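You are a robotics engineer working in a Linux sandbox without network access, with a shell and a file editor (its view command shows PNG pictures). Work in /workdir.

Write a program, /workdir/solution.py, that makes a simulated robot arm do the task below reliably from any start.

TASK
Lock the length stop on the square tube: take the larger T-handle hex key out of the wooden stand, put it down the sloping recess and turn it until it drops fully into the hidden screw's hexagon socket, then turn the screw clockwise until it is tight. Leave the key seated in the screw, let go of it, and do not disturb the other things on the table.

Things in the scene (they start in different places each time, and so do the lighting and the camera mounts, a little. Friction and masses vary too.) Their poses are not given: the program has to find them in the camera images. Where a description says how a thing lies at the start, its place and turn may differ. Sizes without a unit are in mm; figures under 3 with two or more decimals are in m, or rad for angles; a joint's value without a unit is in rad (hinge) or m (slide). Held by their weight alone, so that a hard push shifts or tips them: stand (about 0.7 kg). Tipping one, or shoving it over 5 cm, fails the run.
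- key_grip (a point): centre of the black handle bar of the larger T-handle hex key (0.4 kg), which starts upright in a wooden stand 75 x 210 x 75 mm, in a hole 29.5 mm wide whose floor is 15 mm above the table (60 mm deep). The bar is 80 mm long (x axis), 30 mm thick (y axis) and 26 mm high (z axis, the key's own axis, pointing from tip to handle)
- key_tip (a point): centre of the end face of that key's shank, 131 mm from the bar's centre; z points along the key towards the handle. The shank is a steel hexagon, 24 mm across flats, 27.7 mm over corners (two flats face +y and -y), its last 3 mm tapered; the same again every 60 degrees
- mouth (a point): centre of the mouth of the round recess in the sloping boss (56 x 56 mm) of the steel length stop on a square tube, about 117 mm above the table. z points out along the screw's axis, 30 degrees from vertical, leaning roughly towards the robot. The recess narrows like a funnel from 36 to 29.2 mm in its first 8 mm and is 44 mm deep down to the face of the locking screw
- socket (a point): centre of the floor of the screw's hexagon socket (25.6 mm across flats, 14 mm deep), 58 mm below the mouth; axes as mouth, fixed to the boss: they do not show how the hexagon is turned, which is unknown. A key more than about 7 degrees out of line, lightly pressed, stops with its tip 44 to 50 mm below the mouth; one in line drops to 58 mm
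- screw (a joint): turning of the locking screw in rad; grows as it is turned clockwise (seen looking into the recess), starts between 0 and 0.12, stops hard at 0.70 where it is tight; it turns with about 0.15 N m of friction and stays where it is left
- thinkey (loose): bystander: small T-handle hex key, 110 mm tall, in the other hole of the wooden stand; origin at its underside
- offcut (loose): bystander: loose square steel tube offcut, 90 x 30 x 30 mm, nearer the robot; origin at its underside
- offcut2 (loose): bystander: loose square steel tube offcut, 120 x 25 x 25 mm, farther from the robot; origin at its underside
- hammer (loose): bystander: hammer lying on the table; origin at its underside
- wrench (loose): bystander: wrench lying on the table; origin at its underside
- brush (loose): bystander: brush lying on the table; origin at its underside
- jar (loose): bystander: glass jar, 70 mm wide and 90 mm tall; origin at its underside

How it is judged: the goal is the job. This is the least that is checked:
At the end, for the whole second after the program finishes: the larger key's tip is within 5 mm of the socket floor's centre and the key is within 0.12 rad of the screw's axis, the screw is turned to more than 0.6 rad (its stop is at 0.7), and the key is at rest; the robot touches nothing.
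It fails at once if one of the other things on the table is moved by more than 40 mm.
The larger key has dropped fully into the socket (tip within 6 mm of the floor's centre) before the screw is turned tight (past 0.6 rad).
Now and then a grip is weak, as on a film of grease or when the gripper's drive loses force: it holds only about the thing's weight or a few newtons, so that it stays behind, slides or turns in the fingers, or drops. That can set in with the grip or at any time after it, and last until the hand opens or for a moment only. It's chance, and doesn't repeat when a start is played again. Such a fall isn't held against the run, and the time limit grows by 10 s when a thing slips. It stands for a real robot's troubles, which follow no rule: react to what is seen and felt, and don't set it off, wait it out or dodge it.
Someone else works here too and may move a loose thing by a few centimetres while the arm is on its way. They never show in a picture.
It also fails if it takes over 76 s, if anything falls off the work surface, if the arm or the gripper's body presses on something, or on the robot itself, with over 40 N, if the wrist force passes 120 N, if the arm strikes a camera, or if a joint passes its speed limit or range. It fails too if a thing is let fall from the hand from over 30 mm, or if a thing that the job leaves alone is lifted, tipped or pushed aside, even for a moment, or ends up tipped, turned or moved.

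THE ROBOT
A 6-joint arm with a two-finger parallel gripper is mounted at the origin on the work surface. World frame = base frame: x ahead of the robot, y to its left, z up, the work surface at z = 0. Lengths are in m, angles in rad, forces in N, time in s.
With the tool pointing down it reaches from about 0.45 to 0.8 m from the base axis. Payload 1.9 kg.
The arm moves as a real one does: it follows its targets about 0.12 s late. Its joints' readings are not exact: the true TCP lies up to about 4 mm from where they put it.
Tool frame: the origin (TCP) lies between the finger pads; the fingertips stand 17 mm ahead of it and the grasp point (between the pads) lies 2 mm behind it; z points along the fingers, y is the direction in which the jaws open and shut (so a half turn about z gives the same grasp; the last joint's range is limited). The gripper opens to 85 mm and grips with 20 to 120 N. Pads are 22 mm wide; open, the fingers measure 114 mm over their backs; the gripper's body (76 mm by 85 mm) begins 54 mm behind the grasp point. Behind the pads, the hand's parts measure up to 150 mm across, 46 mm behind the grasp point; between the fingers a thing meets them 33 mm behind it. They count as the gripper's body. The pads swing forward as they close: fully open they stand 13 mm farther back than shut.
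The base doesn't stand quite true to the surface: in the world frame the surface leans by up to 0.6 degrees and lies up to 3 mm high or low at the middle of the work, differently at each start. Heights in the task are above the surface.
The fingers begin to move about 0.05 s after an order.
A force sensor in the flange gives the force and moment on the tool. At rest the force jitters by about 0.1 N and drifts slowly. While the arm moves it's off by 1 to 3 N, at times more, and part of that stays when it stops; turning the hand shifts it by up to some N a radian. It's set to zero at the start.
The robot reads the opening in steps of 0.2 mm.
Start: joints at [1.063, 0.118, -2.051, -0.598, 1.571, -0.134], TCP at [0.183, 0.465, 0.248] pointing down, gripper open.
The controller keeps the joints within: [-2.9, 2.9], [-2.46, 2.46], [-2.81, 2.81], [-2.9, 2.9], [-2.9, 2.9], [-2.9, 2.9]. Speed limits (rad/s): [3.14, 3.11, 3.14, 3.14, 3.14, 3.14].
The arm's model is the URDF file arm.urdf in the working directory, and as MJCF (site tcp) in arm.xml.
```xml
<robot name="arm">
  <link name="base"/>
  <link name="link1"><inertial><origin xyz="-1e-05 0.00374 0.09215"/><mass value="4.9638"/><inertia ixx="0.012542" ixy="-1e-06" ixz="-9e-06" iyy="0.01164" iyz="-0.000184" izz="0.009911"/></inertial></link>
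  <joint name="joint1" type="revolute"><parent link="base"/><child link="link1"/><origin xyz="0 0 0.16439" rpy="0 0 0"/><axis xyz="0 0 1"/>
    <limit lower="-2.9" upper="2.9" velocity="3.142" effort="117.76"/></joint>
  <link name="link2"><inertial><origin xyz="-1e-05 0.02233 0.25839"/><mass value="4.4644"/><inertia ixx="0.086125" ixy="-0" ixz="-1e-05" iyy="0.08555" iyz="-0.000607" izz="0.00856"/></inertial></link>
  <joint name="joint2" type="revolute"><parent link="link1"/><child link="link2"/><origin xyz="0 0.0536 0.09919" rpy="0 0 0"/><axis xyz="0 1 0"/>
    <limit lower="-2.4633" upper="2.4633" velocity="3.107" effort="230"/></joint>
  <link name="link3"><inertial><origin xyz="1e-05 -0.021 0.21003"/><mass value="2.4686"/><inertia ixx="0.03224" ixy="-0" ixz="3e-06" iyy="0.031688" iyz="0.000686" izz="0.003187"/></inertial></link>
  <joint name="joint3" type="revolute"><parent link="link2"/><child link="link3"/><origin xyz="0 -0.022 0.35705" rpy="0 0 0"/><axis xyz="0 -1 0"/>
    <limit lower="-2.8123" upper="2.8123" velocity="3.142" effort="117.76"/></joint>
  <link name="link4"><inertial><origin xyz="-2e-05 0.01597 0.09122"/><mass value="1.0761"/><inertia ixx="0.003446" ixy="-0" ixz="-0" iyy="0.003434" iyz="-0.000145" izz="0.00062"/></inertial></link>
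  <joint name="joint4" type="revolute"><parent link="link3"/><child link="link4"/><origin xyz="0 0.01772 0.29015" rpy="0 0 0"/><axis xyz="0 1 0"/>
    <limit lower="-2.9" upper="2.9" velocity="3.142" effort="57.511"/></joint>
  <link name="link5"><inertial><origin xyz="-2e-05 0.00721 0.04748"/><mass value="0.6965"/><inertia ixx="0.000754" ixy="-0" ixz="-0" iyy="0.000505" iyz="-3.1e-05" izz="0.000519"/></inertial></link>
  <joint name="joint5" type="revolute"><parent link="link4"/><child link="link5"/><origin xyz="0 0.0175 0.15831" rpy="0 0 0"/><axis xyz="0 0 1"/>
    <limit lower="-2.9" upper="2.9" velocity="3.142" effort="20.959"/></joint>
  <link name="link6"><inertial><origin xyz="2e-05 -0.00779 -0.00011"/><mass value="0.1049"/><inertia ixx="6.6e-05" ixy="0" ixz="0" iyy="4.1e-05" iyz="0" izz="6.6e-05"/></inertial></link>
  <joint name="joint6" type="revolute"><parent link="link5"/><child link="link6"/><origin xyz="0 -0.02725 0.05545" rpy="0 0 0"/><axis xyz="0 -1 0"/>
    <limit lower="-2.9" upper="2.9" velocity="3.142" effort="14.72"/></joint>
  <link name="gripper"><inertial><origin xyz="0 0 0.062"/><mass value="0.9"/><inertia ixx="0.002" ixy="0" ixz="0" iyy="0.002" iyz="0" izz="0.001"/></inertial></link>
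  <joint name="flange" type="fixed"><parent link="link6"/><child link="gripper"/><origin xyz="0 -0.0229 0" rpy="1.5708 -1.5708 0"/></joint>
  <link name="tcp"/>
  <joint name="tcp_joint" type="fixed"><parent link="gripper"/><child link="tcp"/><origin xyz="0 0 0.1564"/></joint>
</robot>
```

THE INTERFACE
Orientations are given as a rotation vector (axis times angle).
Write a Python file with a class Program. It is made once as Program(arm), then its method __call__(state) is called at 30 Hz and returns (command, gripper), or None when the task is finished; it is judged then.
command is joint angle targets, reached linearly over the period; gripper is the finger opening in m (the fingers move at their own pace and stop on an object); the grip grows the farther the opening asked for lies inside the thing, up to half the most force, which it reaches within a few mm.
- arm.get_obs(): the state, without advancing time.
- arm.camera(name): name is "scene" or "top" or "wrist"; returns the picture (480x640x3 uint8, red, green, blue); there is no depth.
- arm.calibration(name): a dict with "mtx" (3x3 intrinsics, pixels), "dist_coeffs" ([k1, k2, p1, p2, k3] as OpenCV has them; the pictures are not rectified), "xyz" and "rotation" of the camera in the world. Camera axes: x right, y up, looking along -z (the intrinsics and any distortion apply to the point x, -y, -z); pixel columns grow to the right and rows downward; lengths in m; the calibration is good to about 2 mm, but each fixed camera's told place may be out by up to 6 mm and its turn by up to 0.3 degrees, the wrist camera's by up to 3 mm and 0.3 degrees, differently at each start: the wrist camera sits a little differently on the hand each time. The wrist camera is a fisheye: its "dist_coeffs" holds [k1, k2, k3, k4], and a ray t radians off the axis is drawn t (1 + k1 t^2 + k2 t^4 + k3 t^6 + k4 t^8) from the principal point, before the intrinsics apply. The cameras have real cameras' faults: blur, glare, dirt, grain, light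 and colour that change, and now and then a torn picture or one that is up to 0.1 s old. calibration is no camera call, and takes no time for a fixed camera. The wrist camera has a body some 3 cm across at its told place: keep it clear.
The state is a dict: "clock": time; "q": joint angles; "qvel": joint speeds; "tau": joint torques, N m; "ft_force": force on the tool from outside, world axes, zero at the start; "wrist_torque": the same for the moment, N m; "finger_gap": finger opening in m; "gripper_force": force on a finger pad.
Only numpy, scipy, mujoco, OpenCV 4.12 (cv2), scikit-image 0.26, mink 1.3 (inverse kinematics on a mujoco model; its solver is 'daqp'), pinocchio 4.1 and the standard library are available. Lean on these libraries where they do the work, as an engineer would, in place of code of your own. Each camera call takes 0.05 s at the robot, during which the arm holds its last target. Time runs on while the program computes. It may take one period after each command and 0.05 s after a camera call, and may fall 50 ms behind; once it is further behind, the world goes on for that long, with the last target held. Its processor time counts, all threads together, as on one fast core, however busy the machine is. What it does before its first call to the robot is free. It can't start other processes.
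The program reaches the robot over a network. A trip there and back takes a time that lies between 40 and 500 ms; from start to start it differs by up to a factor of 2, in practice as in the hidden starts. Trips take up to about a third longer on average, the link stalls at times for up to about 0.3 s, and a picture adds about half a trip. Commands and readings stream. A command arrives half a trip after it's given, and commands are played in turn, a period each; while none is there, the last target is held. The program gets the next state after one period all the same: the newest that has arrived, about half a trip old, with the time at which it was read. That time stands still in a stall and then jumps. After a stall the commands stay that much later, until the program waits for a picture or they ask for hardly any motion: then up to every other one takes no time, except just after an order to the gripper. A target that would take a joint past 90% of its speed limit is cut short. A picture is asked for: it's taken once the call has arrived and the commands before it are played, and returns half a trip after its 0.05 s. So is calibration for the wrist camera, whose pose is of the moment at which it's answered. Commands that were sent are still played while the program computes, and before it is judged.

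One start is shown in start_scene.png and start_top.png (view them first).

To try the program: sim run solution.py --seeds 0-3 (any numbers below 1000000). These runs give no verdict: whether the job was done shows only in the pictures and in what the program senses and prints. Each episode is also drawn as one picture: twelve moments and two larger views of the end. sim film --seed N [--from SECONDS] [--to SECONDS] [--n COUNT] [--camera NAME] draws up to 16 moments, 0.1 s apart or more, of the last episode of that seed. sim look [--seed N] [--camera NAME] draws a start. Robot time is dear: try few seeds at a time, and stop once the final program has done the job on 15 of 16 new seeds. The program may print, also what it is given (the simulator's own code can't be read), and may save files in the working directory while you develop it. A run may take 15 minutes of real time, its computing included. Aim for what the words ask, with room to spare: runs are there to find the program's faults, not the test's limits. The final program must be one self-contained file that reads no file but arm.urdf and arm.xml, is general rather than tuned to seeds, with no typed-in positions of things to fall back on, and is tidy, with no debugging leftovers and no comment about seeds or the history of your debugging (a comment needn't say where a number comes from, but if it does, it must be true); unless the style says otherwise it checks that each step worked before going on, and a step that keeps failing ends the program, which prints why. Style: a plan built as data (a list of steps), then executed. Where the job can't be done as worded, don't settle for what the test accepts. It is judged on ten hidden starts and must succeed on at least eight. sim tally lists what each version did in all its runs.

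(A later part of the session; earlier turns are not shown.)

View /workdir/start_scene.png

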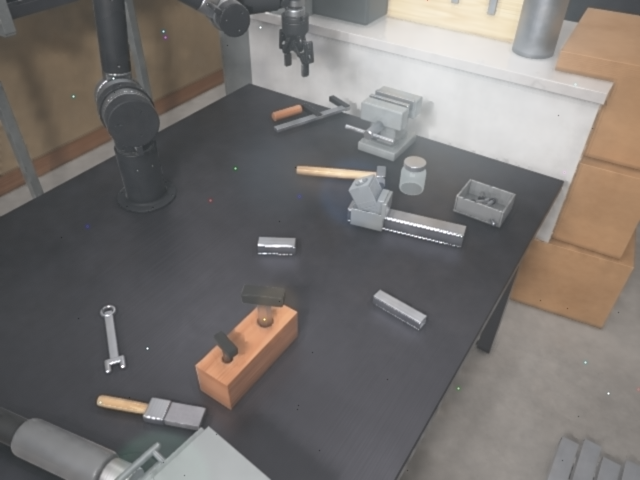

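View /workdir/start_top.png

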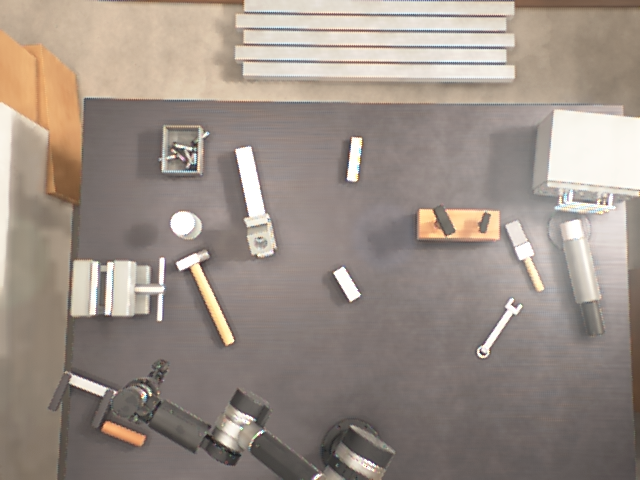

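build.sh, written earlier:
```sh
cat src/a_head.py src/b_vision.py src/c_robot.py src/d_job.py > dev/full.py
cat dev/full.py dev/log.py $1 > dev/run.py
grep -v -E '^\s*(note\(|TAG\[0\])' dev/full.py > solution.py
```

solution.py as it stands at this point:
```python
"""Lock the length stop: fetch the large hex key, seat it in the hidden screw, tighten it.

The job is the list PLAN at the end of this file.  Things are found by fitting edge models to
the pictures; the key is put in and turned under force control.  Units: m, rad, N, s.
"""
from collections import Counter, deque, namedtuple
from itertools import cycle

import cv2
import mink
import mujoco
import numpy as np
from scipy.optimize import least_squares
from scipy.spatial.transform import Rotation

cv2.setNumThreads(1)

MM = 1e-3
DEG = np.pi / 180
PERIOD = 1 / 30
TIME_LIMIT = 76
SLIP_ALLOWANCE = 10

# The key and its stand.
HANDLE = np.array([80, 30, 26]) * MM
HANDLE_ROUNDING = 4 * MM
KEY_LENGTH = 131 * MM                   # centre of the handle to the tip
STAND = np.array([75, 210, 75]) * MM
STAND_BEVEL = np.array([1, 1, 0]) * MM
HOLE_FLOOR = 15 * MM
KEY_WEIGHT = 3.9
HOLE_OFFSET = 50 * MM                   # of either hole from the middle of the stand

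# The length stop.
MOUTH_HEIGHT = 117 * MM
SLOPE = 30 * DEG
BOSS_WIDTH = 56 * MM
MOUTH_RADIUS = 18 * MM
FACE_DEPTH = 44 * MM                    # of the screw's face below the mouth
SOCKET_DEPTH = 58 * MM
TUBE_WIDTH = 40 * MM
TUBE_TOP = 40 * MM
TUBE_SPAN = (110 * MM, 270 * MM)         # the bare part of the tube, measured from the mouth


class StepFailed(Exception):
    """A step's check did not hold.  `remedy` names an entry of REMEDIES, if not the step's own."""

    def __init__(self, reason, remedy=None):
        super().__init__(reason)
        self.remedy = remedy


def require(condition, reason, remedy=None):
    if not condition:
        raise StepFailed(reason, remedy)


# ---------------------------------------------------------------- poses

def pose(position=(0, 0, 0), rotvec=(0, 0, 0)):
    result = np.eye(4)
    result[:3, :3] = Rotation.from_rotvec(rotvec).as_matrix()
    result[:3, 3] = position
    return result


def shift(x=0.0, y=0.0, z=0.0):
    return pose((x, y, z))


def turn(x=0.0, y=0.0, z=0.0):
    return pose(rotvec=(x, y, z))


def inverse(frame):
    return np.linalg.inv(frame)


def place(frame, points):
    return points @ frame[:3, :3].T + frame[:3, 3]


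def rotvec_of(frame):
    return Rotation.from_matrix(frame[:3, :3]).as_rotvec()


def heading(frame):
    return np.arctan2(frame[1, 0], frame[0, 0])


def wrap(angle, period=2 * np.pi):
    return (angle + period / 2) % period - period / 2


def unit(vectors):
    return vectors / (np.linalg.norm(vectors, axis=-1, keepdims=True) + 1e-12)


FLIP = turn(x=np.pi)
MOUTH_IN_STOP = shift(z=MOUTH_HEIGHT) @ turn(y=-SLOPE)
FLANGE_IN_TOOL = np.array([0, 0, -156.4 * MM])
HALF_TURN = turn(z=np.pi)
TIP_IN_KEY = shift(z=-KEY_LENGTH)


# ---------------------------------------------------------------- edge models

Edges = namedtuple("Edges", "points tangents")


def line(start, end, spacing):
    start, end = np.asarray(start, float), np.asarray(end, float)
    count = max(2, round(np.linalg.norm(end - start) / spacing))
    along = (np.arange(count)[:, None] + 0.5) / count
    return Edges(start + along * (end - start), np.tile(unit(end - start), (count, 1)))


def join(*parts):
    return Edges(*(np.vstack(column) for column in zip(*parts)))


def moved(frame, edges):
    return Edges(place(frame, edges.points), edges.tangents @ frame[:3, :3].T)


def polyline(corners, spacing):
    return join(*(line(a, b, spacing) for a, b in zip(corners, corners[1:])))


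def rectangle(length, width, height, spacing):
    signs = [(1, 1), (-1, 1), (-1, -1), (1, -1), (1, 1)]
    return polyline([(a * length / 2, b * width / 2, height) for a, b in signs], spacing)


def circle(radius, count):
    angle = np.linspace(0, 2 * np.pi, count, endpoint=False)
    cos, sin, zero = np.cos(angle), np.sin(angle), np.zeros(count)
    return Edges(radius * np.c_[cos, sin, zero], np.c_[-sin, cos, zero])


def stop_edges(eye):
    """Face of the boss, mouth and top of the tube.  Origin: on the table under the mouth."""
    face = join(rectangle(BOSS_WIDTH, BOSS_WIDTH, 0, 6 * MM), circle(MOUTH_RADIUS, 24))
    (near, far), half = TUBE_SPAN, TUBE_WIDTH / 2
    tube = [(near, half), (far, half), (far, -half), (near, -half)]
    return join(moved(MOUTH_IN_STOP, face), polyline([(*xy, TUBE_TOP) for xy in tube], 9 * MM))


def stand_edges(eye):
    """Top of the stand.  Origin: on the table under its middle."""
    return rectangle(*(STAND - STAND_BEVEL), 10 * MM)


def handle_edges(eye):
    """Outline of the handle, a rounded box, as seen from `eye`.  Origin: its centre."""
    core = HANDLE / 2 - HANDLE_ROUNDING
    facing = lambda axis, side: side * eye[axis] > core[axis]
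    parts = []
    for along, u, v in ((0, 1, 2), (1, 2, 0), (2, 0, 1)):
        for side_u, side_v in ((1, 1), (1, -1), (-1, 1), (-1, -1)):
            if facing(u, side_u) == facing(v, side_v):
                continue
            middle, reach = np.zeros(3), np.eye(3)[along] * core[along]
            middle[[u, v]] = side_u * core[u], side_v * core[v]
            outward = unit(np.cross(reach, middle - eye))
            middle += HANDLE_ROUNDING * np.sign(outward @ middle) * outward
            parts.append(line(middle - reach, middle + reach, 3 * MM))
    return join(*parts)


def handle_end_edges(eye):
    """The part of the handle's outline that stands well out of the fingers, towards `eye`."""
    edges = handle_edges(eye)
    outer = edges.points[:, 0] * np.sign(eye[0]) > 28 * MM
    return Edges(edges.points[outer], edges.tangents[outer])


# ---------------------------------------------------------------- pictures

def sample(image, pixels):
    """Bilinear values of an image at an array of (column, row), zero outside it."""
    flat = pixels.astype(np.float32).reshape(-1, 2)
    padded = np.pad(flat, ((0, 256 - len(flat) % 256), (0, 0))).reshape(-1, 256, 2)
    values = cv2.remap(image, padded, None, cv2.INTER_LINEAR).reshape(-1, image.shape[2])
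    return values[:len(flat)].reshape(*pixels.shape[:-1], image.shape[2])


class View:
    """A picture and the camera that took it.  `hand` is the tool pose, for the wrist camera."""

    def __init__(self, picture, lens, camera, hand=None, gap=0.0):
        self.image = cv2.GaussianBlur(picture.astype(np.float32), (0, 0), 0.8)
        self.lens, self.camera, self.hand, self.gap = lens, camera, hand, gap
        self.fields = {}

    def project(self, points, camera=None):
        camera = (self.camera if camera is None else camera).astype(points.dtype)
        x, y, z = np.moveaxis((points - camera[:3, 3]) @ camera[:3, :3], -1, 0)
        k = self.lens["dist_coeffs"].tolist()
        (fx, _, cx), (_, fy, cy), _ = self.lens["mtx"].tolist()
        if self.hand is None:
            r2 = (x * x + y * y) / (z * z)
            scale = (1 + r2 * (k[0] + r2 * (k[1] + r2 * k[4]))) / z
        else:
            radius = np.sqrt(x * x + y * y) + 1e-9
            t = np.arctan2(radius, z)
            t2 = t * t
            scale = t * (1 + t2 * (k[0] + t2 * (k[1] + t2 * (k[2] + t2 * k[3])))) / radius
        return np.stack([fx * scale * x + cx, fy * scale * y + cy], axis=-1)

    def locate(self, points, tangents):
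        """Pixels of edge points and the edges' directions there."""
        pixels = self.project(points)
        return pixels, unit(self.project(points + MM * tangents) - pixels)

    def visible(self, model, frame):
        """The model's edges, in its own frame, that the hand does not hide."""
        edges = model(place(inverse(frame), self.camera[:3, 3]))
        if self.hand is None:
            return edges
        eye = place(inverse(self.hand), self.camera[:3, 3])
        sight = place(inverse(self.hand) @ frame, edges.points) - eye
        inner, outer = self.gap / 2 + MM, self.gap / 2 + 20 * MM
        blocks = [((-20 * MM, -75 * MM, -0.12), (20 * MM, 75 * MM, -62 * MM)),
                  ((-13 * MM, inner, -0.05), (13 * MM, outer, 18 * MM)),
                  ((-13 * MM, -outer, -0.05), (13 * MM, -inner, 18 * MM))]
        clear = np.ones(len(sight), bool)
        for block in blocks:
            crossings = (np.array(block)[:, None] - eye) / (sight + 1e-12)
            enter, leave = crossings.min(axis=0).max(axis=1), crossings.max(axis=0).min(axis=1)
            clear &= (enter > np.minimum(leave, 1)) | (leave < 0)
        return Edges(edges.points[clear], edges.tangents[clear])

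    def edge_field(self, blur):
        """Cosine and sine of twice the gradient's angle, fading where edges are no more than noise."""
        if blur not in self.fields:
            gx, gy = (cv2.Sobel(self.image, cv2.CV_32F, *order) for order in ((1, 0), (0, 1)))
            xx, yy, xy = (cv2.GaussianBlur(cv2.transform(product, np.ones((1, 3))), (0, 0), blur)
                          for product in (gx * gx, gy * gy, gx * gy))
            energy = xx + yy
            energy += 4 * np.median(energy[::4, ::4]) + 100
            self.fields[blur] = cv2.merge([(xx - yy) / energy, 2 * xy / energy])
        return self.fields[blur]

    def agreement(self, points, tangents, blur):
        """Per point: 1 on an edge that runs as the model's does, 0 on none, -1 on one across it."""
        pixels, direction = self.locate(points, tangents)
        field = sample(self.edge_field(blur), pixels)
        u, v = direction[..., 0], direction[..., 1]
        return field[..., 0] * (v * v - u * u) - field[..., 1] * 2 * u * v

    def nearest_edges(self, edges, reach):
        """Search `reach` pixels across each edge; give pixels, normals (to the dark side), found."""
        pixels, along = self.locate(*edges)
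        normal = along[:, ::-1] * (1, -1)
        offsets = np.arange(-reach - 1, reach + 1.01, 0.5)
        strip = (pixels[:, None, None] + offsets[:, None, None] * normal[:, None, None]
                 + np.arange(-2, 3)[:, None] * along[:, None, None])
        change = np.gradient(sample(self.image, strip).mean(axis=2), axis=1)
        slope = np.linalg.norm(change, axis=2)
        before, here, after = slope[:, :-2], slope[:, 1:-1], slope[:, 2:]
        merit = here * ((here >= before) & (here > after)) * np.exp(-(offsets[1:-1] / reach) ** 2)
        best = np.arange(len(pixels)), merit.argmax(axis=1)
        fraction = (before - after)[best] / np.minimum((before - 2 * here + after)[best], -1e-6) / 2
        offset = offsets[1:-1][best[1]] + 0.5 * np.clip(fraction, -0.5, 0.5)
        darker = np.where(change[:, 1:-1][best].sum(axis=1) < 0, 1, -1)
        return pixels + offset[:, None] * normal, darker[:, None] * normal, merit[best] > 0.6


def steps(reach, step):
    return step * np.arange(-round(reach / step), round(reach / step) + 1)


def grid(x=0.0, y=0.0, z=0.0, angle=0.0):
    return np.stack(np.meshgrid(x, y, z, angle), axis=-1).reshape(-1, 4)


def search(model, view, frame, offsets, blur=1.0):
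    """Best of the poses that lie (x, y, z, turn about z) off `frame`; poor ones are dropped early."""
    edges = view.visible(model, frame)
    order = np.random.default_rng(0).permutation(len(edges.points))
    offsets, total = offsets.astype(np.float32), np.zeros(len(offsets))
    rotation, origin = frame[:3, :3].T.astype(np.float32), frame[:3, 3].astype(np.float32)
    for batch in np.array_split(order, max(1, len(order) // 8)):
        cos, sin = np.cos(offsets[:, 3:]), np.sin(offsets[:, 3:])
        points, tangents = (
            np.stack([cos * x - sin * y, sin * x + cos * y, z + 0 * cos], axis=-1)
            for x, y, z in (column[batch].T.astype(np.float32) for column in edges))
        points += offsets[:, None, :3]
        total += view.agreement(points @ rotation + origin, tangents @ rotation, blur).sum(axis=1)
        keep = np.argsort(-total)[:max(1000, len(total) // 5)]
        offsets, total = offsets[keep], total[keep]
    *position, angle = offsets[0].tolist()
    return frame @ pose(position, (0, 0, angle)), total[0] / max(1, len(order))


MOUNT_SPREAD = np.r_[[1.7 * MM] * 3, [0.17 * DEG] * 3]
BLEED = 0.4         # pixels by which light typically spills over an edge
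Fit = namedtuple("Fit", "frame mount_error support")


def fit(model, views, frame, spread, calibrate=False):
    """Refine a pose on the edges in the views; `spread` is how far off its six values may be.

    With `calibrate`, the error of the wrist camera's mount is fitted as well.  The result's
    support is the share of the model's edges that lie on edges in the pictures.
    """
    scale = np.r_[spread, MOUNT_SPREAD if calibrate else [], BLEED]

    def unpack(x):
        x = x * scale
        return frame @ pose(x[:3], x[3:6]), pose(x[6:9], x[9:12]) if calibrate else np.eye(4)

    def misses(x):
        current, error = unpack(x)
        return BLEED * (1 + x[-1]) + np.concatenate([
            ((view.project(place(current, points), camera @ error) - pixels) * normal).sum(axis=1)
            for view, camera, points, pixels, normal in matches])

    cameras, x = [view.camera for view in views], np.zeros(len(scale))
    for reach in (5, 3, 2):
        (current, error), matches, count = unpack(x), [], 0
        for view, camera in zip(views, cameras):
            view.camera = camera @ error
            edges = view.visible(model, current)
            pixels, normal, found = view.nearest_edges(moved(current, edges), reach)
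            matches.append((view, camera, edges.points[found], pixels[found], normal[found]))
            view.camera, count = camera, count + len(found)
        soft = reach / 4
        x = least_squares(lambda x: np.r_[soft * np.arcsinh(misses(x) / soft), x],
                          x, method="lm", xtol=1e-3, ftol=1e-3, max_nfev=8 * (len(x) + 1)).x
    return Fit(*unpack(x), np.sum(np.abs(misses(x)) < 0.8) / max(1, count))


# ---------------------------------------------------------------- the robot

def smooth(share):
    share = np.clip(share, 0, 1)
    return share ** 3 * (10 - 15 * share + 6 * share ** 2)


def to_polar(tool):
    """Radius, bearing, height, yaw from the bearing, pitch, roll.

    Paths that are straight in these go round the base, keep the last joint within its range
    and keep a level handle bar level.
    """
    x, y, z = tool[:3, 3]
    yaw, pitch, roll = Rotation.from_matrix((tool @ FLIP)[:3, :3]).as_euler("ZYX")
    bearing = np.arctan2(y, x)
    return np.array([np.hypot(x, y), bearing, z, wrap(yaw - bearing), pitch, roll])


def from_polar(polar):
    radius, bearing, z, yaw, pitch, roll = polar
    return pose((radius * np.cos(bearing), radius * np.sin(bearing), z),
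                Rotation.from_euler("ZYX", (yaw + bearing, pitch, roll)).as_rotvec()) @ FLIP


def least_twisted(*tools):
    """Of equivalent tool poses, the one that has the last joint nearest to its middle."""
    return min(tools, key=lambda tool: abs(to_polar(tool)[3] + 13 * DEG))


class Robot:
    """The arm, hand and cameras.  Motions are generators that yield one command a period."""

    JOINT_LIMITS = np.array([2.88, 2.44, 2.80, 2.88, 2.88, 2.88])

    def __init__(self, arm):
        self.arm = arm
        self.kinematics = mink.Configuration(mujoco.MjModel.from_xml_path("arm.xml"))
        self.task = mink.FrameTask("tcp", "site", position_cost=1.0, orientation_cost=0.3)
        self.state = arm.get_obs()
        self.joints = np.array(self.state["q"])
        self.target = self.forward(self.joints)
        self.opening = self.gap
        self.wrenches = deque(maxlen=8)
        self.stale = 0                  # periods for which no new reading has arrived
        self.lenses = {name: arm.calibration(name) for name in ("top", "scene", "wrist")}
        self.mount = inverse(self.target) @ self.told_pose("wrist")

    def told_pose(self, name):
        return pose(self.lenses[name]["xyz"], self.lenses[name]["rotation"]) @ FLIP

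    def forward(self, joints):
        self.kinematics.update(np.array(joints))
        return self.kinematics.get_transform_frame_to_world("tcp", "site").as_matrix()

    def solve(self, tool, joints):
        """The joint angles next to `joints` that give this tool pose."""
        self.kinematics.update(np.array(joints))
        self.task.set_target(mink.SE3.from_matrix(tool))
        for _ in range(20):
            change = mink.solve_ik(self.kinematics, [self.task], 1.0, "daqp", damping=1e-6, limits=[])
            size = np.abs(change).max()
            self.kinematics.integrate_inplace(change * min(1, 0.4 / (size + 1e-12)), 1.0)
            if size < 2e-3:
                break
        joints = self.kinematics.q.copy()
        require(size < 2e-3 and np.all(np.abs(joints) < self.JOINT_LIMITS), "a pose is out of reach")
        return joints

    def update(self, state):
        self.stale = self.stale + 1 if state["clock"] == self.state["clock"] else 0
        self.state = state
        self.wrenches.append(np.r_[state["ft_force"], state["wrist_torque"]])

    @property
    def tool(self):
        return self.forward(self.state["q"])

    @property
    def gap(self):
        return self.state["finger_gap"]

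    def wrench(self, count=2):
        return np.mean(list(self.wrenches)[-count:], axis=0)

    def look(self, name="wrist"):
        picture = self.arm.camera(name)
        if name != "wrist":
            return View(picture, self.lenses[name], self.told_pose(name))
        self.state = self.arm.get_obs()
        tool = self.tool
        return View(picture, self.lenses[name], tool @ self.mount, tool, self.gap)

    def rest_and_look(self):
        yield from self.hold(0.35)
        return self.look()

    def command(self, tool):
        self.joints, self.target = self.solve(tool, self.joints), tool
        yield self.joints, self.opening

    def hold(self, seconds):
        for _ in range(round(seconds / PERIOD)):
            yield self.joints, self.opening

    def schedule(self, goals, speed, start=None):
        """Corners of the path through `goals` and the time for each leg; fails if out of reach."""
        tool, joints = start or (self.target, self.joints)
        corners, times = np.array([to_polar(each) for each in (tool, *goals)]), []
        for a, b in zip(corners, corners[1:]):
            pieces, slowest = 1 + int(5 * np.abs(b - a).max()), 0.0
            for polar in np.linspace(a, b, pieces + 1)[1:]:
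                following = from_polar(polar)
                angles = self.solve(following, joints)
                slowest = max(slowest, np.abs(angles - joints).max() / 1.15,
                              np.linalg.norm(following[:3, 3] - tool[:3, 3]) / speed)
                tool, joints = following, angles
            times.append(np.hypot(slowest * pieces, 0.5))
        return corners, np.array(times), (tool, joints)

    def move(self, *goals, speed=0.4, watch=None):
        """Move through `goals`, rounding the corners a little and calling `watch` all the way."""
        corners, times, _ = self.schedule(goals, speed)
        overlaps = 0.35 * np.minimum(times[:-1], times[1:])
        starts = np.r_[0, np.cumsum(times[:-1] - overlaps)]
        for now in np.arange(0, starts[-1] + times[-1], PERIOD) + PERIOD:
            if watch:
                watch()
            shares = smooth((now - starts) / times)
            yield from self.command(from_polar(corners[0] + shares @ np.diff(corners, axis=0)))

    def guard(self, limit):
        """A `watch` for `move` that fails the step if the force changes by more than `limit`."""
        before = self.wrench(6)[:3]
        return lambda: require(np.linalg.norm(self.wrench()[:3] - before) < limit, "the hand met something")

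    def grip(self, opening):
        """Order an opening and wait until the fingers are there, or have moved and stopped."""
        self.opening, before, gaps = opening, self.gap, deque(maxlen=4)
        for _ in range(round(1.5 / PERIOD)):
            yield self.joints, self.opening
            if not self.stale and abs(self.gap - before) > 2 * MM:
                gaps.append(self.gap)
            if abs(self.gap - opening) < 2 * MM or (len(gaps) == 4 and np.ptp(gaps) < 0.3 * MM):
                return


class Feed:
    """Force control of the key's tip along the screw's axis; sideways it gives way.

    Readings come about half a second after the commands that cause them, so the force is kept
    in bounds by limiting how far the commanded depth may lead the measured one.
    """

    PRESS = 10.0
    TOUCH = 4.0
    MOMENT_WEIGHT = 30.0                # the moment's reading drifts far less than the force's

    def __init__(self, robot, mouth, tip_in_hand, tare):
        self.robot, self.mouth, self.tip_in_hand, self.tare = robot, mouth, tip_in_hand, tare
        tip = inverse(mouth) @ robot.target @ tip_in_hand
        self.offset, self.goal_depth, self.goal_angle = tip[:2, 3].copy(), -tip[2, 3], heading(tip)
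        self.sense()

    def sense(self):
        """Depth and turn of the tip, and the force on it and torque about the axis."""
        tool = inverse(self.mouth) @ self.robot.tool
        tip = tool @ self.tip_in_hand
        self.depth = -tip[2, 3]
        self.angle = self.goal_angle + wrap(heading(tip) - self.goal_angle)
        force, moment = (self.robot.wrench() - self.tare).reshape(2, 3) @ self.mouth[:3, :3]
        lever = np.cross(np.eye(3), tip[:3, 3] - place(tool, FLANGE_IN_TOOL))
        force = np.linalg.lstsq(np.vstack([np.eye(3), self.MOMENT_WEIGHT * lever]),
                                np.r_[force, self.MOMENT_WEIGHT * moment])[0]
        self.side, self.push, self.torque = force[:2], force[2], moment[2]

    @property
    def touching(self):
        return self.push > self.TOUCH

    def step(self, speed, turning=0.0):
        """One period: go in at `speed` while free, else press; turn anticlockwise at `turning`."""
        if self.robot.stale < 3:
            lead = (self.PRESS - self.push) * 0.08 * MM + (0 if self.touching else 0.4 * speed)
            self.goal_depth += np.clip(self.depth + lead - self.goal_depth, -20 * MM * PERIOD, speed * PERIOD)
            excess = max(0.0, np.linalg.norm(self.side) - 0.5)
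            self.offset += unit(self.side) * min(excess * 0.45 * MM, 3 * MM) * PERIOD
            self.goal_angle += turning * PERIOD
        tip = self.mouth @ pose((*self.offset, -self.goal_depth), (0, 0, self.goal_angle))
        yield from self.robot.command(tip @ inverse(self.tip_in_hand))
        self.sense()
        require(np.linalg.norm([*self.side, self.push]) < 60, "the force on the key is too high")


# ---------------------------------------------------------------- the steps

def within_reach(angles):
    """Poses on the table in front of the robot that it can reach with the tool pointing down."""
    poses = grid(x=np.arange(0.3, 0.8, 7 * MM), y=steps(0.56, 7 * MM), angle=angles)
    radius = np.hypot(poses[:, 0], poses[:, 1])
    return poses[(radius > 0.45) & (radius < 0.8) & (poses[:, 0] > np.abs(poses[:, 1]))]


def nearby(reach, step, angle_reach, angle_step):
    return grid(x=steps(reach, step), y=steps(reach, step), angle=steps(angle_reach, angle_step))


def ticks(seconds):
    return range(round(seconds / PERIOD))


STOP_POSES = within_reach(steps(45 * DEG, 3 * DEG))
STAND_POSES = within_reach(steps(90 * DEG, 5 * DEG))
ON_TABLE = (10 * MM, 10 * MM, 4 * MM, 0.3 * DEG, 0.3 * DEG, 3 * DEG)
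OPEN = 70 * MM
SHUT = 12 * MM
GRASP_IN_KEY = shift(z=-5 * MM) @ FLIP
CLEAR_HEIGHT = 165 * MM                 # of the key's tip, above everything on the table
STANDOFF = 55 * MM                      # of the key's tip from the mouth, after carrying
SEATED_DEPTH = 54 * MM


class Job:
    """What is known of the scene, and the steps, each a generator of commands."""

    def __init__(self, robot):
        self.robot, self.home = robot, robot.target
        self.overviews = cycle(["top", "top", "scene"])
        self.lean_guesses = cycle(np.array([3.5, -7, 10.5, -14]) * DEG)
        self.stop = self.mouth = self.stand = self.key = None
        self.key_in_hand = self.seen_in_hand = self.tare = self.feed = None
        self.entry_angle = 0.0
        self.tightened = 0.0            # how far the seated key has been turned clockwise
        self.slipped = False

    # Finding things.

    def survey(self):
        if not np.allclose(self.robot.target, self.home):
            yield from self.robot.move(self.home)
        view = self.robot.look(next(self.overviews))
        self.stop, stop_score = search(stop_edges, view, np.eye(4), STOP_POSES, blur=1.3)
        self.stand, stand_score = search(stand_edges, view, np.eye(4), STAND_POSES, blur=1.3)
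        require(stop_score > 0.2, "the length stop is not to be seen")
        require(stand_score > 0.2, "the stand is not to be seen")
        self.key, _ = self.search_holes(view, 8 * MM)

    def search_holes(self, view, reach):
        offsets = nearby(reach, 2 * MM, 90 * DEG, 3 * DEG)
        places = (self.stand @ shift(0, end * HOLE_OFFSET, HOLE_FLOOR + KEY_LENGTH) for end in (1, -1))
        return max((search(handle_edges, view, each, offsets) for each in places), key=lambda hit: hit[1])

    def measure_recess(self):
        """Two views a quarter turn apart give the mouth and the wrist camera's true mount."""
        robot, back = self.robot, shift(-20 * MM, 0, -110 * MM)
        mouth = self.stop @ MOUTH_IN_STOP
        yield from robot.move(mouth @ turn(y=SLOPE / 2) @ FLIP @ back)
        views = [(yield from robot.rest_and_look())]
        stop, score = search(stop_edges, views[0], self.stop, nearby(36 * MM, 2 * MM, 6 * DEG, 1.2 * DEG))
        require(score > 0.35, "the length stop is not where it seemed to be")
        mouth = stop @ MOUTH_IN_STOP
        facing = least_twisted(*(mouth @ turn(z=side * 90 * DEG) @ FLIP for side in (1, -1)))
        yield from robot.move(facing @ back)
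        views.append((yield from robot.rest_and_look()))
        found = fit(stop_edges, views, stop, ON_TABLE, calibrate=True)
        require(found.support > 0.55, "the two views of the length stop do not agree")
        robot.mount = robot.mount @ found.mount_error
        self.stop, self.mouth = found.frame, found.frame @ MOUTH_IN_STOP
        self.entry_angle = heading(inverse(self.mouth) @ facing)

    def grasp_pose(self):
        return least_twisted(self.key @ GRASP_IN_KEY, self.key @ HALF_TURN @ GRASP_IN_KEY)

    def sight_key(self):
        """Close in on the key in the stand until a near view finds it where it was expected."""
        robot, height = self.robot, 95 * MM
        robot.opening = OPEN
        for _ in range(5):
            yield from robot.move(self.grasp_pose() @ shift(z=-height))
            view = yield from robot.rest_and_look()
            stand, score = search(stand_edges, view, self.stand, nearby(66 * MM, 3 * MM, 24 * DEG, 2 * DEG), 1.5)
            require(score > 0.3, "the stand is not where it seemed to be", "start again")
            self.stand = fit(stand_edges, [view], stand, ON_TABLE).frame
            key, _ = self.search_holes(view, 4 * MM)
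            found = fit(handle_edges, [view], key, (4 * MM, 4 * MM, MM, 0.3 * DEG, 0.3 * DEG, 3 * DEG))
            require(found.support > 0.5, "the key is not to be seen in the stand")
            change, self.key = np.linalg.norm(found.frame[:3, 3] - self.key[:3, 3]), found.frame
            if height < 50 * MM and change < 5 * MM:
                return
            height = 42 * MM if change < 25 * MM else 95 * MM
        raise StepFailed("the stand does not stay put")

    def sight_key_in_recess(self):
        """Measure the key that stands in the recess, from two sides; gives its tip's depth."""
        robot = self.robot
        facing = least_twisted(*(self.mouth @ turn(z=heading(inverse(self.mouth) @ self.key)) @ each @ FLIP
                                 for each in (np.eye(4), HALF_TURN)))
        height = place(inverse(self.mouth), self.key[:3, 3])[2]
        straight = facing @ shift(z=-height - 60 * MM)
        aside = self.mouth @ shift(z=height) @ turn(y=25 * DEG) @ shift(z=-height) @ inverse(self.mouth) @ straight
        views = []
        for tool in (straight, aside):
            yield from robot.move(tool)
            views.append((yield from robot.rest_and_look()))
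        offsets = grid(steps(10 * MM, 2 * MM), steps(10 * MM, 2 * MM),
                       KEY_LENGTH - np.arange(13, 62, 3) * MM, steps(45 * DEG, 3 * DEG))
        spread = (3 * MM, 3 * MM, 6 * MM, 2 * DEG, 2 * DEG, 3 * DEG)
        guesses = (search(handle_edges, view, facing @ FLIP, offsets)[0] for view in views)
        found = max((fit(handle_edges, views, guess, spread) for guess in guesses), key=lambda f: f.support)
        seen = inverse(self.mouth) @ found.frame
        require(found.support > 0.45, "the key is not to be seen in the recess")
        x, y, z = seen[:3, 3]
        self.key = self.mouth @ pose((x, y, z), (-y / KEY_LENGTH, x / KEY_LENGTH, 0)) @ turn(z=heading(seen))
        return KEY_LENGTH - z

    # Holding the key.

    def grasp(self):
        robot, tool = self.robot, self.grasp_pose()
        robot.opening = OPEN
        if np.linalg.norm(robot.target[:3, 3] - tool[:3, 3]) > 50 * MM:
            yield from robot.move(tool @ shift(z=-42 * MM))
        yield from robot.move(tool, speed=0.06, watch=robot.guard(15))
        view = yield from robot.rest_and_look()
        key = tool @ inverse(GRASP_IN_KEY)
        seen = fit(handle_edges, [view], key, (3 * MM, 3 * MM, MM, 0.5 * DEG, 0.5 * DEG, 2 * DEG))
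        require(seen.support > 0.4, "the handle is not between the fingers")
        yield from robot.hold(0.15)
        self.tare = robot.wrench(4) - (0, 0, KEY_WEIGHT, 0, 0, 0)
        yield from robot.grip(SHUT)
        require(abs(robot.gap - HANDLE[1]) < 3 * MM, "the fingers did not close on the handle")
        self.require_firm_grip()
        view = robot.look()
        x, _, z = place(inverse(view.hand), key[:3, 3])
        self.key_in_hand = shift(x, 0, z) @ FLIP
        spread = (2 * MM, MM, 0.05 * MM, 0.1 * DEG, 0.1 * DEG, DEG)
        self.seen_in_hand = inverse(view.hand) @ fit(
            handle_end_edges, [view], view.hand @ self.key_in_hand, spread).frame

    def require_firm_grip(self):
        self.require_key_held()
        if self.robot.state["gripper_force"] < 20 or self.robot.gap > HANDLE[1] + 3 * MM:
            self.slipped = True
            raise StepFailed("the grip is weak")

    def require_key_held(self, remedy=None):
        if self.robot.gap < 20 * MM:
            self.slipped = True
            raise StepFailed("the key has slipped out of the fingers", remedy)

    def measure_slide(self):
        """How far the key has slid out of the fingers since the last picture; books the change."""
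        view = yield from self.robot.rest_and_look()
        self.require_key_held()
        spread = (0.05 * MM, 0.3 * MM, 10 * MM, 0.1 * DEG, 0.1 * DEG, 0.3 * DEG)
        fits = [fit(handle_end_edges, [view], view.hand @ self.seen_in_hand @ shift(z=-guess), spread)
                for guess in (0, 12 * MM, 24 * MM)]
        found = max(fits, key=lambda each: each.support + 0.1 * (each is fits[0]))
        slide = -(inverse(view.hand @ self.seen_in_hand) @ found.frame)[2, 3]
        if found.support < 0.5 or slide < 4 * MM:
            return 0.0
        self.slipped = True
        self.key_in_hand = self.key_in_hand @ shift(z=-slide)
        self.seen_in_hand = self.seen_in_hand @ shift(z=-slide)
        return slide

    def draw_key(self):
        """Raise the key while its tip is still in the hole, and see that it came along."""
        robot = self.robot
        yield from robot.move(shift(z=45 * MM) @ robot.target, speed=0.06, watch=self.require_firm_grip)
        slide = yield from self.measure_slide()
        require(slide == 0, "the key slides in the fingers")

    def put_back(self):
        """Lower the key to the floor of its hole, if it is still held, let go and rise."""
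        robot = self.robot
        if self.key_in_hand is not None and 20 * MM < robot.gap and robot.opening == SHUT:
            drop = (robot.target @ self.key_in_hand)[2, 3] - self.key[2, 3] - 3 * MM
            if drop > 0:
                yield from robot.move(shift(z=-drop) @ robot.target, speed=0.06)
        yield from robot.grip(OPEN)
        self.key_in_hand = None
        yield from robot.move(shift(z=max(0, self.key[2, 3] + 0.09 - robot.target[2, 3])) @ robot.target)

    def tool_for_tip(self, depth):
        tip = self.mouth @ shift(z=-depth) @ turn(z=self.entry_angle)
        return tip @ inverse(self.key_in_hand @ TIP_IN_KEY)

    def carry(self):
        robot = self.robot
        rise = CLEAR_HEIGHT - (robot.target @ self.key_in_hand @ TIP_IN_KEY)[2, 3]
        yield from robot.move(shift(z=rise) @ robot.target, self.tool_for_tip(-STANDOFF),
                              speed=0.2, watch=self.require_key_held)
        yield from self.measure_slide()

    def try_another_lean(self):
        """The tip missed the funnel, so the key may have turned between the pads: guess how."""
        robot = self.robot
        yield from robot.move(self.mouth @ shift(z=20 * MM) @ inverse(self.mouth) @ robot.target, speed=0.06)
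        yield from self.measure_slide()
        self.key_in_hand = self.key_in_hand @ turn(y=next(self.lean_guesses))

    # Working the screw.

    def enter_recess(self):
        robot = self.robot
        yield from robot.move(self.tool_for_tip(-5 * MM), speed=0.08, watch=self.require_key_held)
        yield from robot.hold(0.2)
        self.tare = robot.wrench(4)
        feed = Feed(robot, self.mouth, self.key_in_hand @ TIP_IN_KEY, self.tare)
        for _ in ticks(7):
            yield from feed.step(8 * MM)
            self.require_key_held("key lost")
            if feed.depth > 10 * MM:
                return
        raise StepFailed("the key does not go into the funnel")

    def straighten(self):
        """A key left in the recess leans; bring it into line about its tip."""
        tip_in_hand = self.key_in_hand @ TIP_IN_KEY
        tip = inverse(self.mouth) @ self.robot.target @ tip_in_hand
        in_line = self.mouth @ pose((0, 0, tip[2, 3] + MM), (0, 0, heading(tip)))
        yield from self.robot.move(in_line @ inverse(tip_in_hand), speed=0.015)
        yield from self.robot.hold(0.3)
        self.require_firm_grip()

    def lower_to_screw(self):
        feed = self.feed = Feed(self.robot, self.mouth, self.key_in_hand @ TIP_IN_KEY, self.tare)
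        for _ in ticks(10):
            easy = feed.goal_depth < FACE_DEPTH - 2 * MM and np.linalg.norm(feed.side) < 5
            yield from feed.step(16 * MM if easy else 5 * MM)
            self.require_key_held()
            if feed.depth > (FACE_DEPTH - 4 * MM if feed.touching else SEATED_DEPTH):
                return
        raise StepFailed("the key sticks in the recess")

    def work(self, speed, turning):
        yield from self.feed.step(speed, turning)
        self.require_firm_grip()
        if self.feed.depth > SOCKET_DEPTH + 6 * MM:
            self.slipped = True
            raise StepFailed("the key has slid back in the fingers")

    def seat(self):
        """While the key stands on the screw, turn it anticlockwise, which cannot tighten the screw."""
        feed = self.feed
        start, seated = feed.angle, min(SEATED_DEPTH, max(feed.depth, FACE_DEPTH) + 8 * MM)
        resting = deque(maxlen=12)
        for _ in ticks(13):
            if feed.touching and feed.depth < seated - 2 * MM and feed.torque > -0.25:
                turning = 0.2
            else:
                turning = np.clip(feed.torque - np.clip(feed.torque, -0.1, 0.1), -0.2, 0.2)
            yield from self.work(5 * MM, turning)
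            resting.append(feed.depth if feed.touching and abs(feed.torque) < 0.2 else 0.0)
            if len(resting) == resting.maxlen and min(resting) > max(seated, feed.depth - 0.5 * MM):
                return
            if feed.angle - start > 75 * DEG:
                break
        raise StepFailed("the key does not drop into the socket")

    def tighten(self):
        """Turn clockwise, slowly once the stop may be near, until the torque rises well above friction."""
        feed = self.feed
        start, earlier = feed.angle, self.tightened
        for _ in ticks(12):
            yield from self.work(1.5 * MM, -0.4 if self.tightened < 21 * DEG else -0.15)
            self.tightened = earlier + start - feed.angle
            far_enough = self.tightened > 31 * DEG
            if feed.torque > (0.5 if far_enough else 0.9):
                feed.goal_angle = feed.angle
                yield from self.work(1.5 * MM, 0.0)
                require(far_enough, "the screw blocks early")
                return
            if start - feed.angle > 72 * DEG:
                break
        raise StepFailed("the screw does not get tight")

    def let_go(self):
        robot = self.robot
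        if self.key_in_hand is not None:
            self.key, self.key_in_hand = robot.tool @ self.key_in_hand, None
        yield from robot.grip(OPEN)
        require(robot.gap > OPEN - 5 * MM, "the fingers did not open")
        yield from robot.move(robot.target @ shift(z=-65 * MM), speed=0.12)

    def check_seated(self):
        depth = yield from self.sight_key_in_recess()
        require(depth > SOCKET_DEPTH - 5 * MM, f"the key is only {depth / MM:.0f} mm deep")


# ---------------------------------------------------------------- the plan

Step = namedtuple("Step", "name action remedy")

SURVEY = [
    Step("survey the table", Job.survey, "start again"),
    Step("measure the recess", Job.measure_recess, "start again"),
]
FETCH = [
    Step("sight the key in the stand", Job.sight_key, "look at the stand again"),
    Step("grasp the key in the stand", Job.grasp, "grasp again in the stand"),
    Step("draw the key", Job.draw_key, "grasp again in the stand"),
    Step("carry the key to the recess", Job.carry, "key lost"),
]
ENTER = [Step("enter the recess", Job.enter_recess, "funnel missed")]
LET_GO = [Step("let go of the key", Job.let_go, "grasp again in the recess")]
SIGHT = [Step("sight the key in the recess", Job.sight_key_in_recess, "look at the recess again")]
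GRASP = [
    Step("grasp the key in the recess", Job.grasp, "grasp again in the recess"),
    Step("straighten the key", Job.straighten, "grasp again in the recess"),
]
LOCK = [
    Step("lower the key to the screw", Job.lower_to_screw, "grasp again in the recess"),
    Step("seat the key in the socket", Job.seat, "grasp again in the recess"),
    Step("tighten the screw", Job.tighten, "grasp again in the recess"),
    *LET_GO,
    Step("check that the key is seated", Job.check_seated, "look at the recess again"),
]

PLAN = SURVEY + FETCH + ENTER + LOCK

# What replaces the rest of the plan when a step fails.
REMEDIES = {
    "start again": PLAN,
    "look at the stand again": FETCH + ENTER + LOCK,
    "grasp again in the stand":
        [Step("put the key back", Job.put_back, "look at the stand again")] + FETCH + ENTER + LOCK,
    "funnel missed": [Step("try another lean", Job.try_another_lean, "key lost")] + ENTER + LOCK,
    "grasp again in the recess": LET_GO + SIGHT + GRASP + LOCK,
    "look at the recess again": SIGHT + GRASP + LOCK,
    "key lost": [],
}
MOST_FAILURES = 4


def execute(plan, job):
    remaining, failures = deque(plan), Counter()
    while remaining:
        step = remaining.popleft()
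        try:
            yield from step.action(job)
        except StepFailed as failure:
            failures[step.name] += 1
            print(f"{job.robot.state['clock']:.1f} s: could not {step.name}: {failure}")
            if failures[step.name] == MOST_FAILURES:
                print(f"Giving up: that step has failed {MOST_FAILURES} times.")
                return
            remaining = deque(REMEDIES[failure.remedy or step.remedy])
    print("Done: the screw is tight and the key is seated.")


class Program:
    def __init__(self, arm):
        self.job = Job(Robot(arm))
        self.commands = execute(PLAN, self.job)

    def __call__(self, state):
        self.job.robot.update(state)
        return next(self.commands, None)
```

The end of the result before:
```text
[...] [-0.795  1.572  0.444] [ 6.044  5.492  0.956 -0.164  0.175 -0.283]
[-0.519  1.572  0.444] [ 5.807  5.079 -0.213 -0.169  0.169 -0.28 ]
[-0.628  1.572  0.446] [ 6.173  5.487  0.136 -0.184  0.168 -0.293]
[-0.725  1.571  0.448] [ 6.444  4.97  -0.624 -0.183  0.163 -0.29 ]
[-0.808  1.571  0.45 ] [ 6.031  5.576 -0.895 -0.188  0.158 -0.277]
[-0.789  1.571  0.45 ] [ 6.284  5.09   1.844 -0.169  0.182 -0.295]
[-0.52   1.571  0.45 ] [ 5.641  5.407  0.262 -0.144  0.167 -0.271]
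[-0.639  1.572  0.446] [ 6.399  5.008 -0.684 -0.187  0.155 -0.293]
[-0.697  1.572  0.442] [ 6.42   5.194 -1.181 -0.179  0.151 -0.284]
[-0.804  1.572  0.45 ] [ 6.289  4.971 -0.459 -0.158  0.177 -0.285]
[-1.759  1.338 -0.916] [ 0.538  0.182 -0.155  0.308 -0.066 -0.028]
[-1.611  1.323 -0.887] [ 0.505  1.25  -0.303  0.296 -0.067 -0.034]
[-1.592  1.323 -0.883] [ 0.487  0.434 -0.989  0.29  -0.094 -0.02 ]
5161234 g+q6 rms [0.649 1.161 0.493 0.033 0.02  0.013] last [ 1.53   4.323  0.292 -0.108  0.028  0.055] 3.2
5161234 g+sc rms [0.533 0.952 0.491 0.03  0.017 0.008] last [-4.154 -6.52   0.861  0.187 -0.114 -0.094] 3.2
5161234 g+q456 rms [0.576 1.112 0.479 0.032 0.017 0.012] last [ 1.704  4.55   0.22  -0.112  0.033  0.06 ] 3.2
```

```bash
cd /workdir; python - <<'E'
exec(open('dev/ed.py').read())
sub(C,"""    MOMENT_WEIGHT = 30.0                # the moment's reading drifts far less than the force's
""","""    MOMENT_WEIGHT = 30.0                # the moment's reading drifts far less than the force's
    TORQUE_DRIFT = 0.6                  # N m per radian turned: slower changes are the sensor's own
""")
sub(C,"""        self.offset, self.goal_depth, self.goal_angle = tip[:2, 3].copy(), -tip[2, 3], heading(tip)
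""","""        self.offset, self.goal_depth, self.goal_angle = tip[:2, 3].copy(), -tip[2, 3], heading(tip)
        self.torque_zero = 0.0
""")
sub(C,"force[2], moment[2]\n","force[2], moment[2] - self.torque_zero\n")
sub(C,"""            self.goal_angle += turning * PERIOD
""","""            self.goal_angle += turning * PERIOD
            drift = self.TORQUE_DRIFT * abs(turning) * PERIOD
            self.torque_zero += np.clip(self.torque, -drift, drift)
""")
sub(D,"feed.torque > (0.5 if far_enough else 0.9)","feed.torque > (0.38 if far_enough else 0.8)")
sub(D,'"""Turn clockwise, slowly once the stop may be near, until the torque rises well above friction."""','"""Turn clockwise, slowly once the stop may be near, until the torque rises steeply."""')
sub(D,'["gripper_force"] < 20 or','["gripper_force"] < FIRM_GRIP or')
sub(D,"SHUT = 12 * MM\n","SHUT = 12 * MM\nFIRM_GRIP = 45.0                        # a sound grip reads 60 N\n")
between(D,"    def sight_key_in_recess","        height = place(inverse(self.mouth)",'''    def sight_key_in_recess(self):
        """Measure the key in the recess with the hand turned for grasping it."""
        level = self.mouth @ turn(z=heading(inverse(self.mouth) @ self.key))
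        yield from self.measure_key_in_recess(least_twisted(level @ FLIP, level @ HALF_TURN @ FLIP))

    def measure_key_in_recess(self, facing):
        """Look at the handle from two sides, starting along the axis as `facing`; gives the tip's depth."""
        robot = self.robot
''')
sub(D,"""        depth = yield from self.sight_key_in_recess()
""","""        level = self.mouth @ turn(z=heading(inverse(self.mouth) @ self.robot.target))
        depth = yield from self.measure_key_in_recess(level @ FLIP)
""")
sub(D,"""        require(seen.support > 0.4, "the handle is not between the fingers")
""","""        offset = np.linalg.norm(seen.frame[:3, 3] - key[:3, 3])
        require(seen.support > 0.4 and offset < 4 * MM, "the handle is not midway between the fingers")
""")
sub(D,'''        require(abs(robot.gap - HANDLE[1]) < 3 * MM, "the fingers did not close on the handle")
        self.require_firm_grip()
''','''        require(abs(robot.gap - HANDLE[1]) < 3 * MM, "the fingers did not close on the handle")
''')
between(D,"    def put_back","    def tool_for_tip",'''    def put_back(self):
        """Lower the key to the floor of its hole and let go of it."""
        robot = self.robot
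        drop = (robot.target @ self.key_in_hand)[2, 3] - self.key[2, 3] - 2 * MM
        if drop > 0 and robot.gap > EMPTY:
            yield from robot.move(shift(z=-drop) @ robot.target, speed=0.06)
            yield from robot.hold(0.2)
        yield from self.open_hand()

    def open_hand(self):
        self.key_in_hand = None
        yield from self.robot.grip(OPEN)
        require(self.robot.gap > OPEN - 5 * MM, "the fingers did not open")

    def back_off(self):
        yield from self.open_hand()
        yield from self.robot.move(self.robot.target @ shift(z=-65 * MM), speed=0.12)

''')
sub(D,"if self.robot.gap < 20 * MM:","if self.robot.gap < EMPTY:")
sub(D,"SHUT = 12 * MM\n","SHUT = 12 * MM\nEMPTY = 20 * MM                         # fingers nearer together than this hold no key\n")
between(D,"    def let_go","    def check_seated",'''    def let_go(self):
        if self.key_in_hand is not None:
            self.key = self.robot.tool @ self.key_in_hand
        yield from self.back_off()

''')
between(D,"FETCH = [","ENTER = ",'''SIGHT_IN_STAND = [Step("sight the key in the stand", Job.sight_key, "look at the stand again")]
FETCH = [
    Step("grasp the key in the stand", Job.grasp, "back off from the stand"),
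    Step("draw the key", Job.draw_key, "grasp again in the stand"),
    Step("carry the key to the recess", Job.carry, "key lost"),
]
''')
sub(D,"PLAN = SURVEY + FETCH","PLAN = SURVEY + SIGHT_IN_STAND + FETCH")
sub(D,'''    "look at the stand again": FETCH + ENTER + LOCK,
''','''    "look at the stand again": SIGHT_IN_STAND + FETCH + ENTER + LOCK,
    "back off from the stand":
        [Step("back off", Job.back_off, "back off from the stand")] + SIGHT_IN_STAND + FETCH + ENTER + LOCK,
''')
sub(D,'Job.put_back, "look at the stand again")','Job.put_back, "back off from the stand")')
E
sh build.sh; sim run dev/run.py --seeds 8-13 | grep -v -E "drawn|between|held|survey"
```

```text
seed 8: ran (38.26 s, 1.17 s of it while the program computed)
  peaks (forces smoothed over 0.04 s; joint_speed as a share of its limit): {'wrist_N': 27.45, 'joint_speed': 0.57}
  printed:
      5.1 recess 0.86 0.91 [ 1.56 -0.74 -0.41] [495.48 312.98  -1.84]
      7.6 key 0.75 0.85 1.0 [  1.21  50.02 146.19] [635.98 -76.52 144.7 ]
      9.0 key 0.74 0.86 0.93 [  1.73  49.84 145.98] [636.   -76.1  143.98]
      13.8 slide 0.85 [0.92 0.92 0.4 ]
      17.6 slide 1.41 [0.88 0.92 0.44]
      25.9 contact 48.44 [-0.01 -0.  ]
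      28.6 seated 58.88 0.36 [-1.    0.41]
      32.0 tight 45.89 58.69 0.38
      36.2 in recess 0.96 [-3.74  1.54 72.55] 49.0
    Done: the screw is tight and the key is seated.
    log data/r_6170826.pkl
seed 9: ran (41.48 s, 1.36 s of it while the program computed)
  peaks (forces smoothed over 0.04 s; joint_speed as a share of its limit): {'wrist_N': 28.08, 'joint_speed': 0.5}
  printed:
      6.4 recess 0.96 0.98 [-0.35 -0.35 -0.32] [ 538.75 -204.     -1.34]
      8.8 key 0.71 0.83 1.0 [  1.82  49.86 146.29] [531.07 108.28 145.13]
      10.2 key 0.7 0.82 0.99 [  1.45  49.83 146.65] [530.74 108.12 144.72]
      14.9 slide 0.75 [1.   1.   0.48]
      18.0 slide 1.77 [0.76 0.2  0.44]
      25.3 contact 46.97 [ 0.2 -0.1]
      30.8 seated 57.92 27.91 [ 0.91 -0.58]
      35.3 tight 55.3 57.93 0.38
      39.4 in recess 0.79 [-3.26  2.9  70.18] -109.6
    Done: the screw is tight and the key is seated.
    log data/r_6175157.pkl
seed 10: ran (42.13 s, 1.3 s of it while the program computed)
  peaks (forces smoothed over 0.04 s; joint_speed as a share of its limit): {'wrist_N': 29.12, 'joint_speed': 0.57}
  printed:
      5.8 recess 0.83 0.9 [ 1.92 -1.87 -0.83] [602.73  67.88  -1.71]
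      8.2 key 0.72 0.87 0.97 [  0.81  49.53 146.1 ] [ 553.95 -207.31  143.08]
      9.6 key 0.72 0.88 0.85 [  1.02  49.61 145.75] [ 553.8  -207.13  142.28]
      14.5 slide 0.67 [0.88 0.88 0.44]
      17.4 slide 1.39 [0.8  0.8  0.32]
      25.4 contact 49.45 [-0.  0.]
      32.5 seated 60.32 43.14 [-0.35  0.14]
      35.8 tight 45.49 60.11 0.41
      40.0 in recess 0.86 [-2.9   0.62 74.05] 92.34
    Done: the screw is tight and the key is seated.
    log data/r_6174239.pkl
seed 11: ran (39.27 s, 1.37 s of it while the program computed)
  peaks (forces smoothed over 0.04 s; joint_speed as a share of its limit): {'wrist_N': 25.4, 'joint_speed': 0.55}
  printed:
      5.5 recess 0.85 0.92 [ 0.12 -1.63 -1.49] [518.6  139.54  -4.37]
      8.3 key 0.72 0.85 1.0 [  0.17  50.86 145.31] [551.62 -46.19 142.28]
      9.7 key 0.71 0.84 0.89 [1.3000e-01 5.0850e+01 1.4498e+02] [551.36 -45.25 140.8 ]
      14.3 slide 1.03 [0.88 0.88 0.28]
      17.3 slide 1.3 [0.92 0.88 0.4 ]
      25.0 contact 49.59 [0. 0.]
      29.5 seated 60.58 16.07 [-0.52 -0.75]
      33.1 tight 46.6 60.37 0.41
      37.2 in recess 0.9 [-3.3   1.15 71.93] 65.57
    Done: the screw is tight and the key is seated.
    log data/r_6170528.pkl
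seed 12: ran (44.32 s, 1.21 s of it while the program computed)
  peaks (forces smoothed over 0.04 s; joint_speed as a share of its limit): {'wrist_N': 25.57, 'joint_speed': 0.56}
  printed:
      5.7 recess 0.96 0.98 [0.66 0.03 0.17] [ 516.57 -160.38    1.39]
      8.4 key 0.68 0.85 0.99 [  1.52  50.7  145.42] [688.89 142.2  146.89]
      9.8 key 0.67 0.91 1.0 [  1.16  50.55 145.71] [688.67 141.57 147.32]
      14.1 slide 7.49 [1. 1. 1.]
    14.4 s: could not draw the key: the key slides in the fingers
      19.4 slide 1.17 [0.88 0.84 0.28]
      22.8 slide 1.52 [0.72 0.68 0.24]
      30.1 contact 47.74 [ 0.02 -1.56]
      33.0 seated 58.41 0.79 [-0.61 -2.24]
      38.1 tight 58.6 58.31 0.4
      42.3 in recess 0.76 [-2.55  1.15 69.88] -143.24
    Done: the screw is tight and the key is seated.
    log data/r_6222630.pkl
seed 13: ran (34.61 s, 0.88 s of it while the program computed)
  peaks (forces smoothed over 0.04 s; joint_speed as a share of its limit): {'wrist_N': 45.86, 'joint_speed': 0.49}
  printed:
      6.0 recess 0.92 0.96 [-0.76 -0.68 -0.27] [480.98 -27.17  -0.58]
      9.2 key 0.65 0.83 0.96 [  1.56  50.32 145.66] [638.86 224.33 145.52]
      10.6 key 0.64 0.8 0.96 [  1.65  50.2  145.68] [638.81 223.11 144.85]
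      15.7 slide 0.58 [0.92 0.92 0.28]
      18.8 slide 0.78 [0.68 0.64 0.2 ]
    19.6 s: could not enter the recess: a pose is out of reach
      20.6 slide 0.47 [0.8  0.76 0.36]
    21.5 s: could not enter the recess: a pose is out of reach
      22.4 slide 0.88 [0.64 0.64 0.36]
    23.3 s: could not enter the recess: a pose is out of reach
      24.2 slide 0.04 [0.84 0.8  0.4 ]
    33.0 s: could not enter the recess: the key does not go into the funnel
    Giving up: that step has failed 4 times.
    log data/r_6205607.pkl
6 run
```

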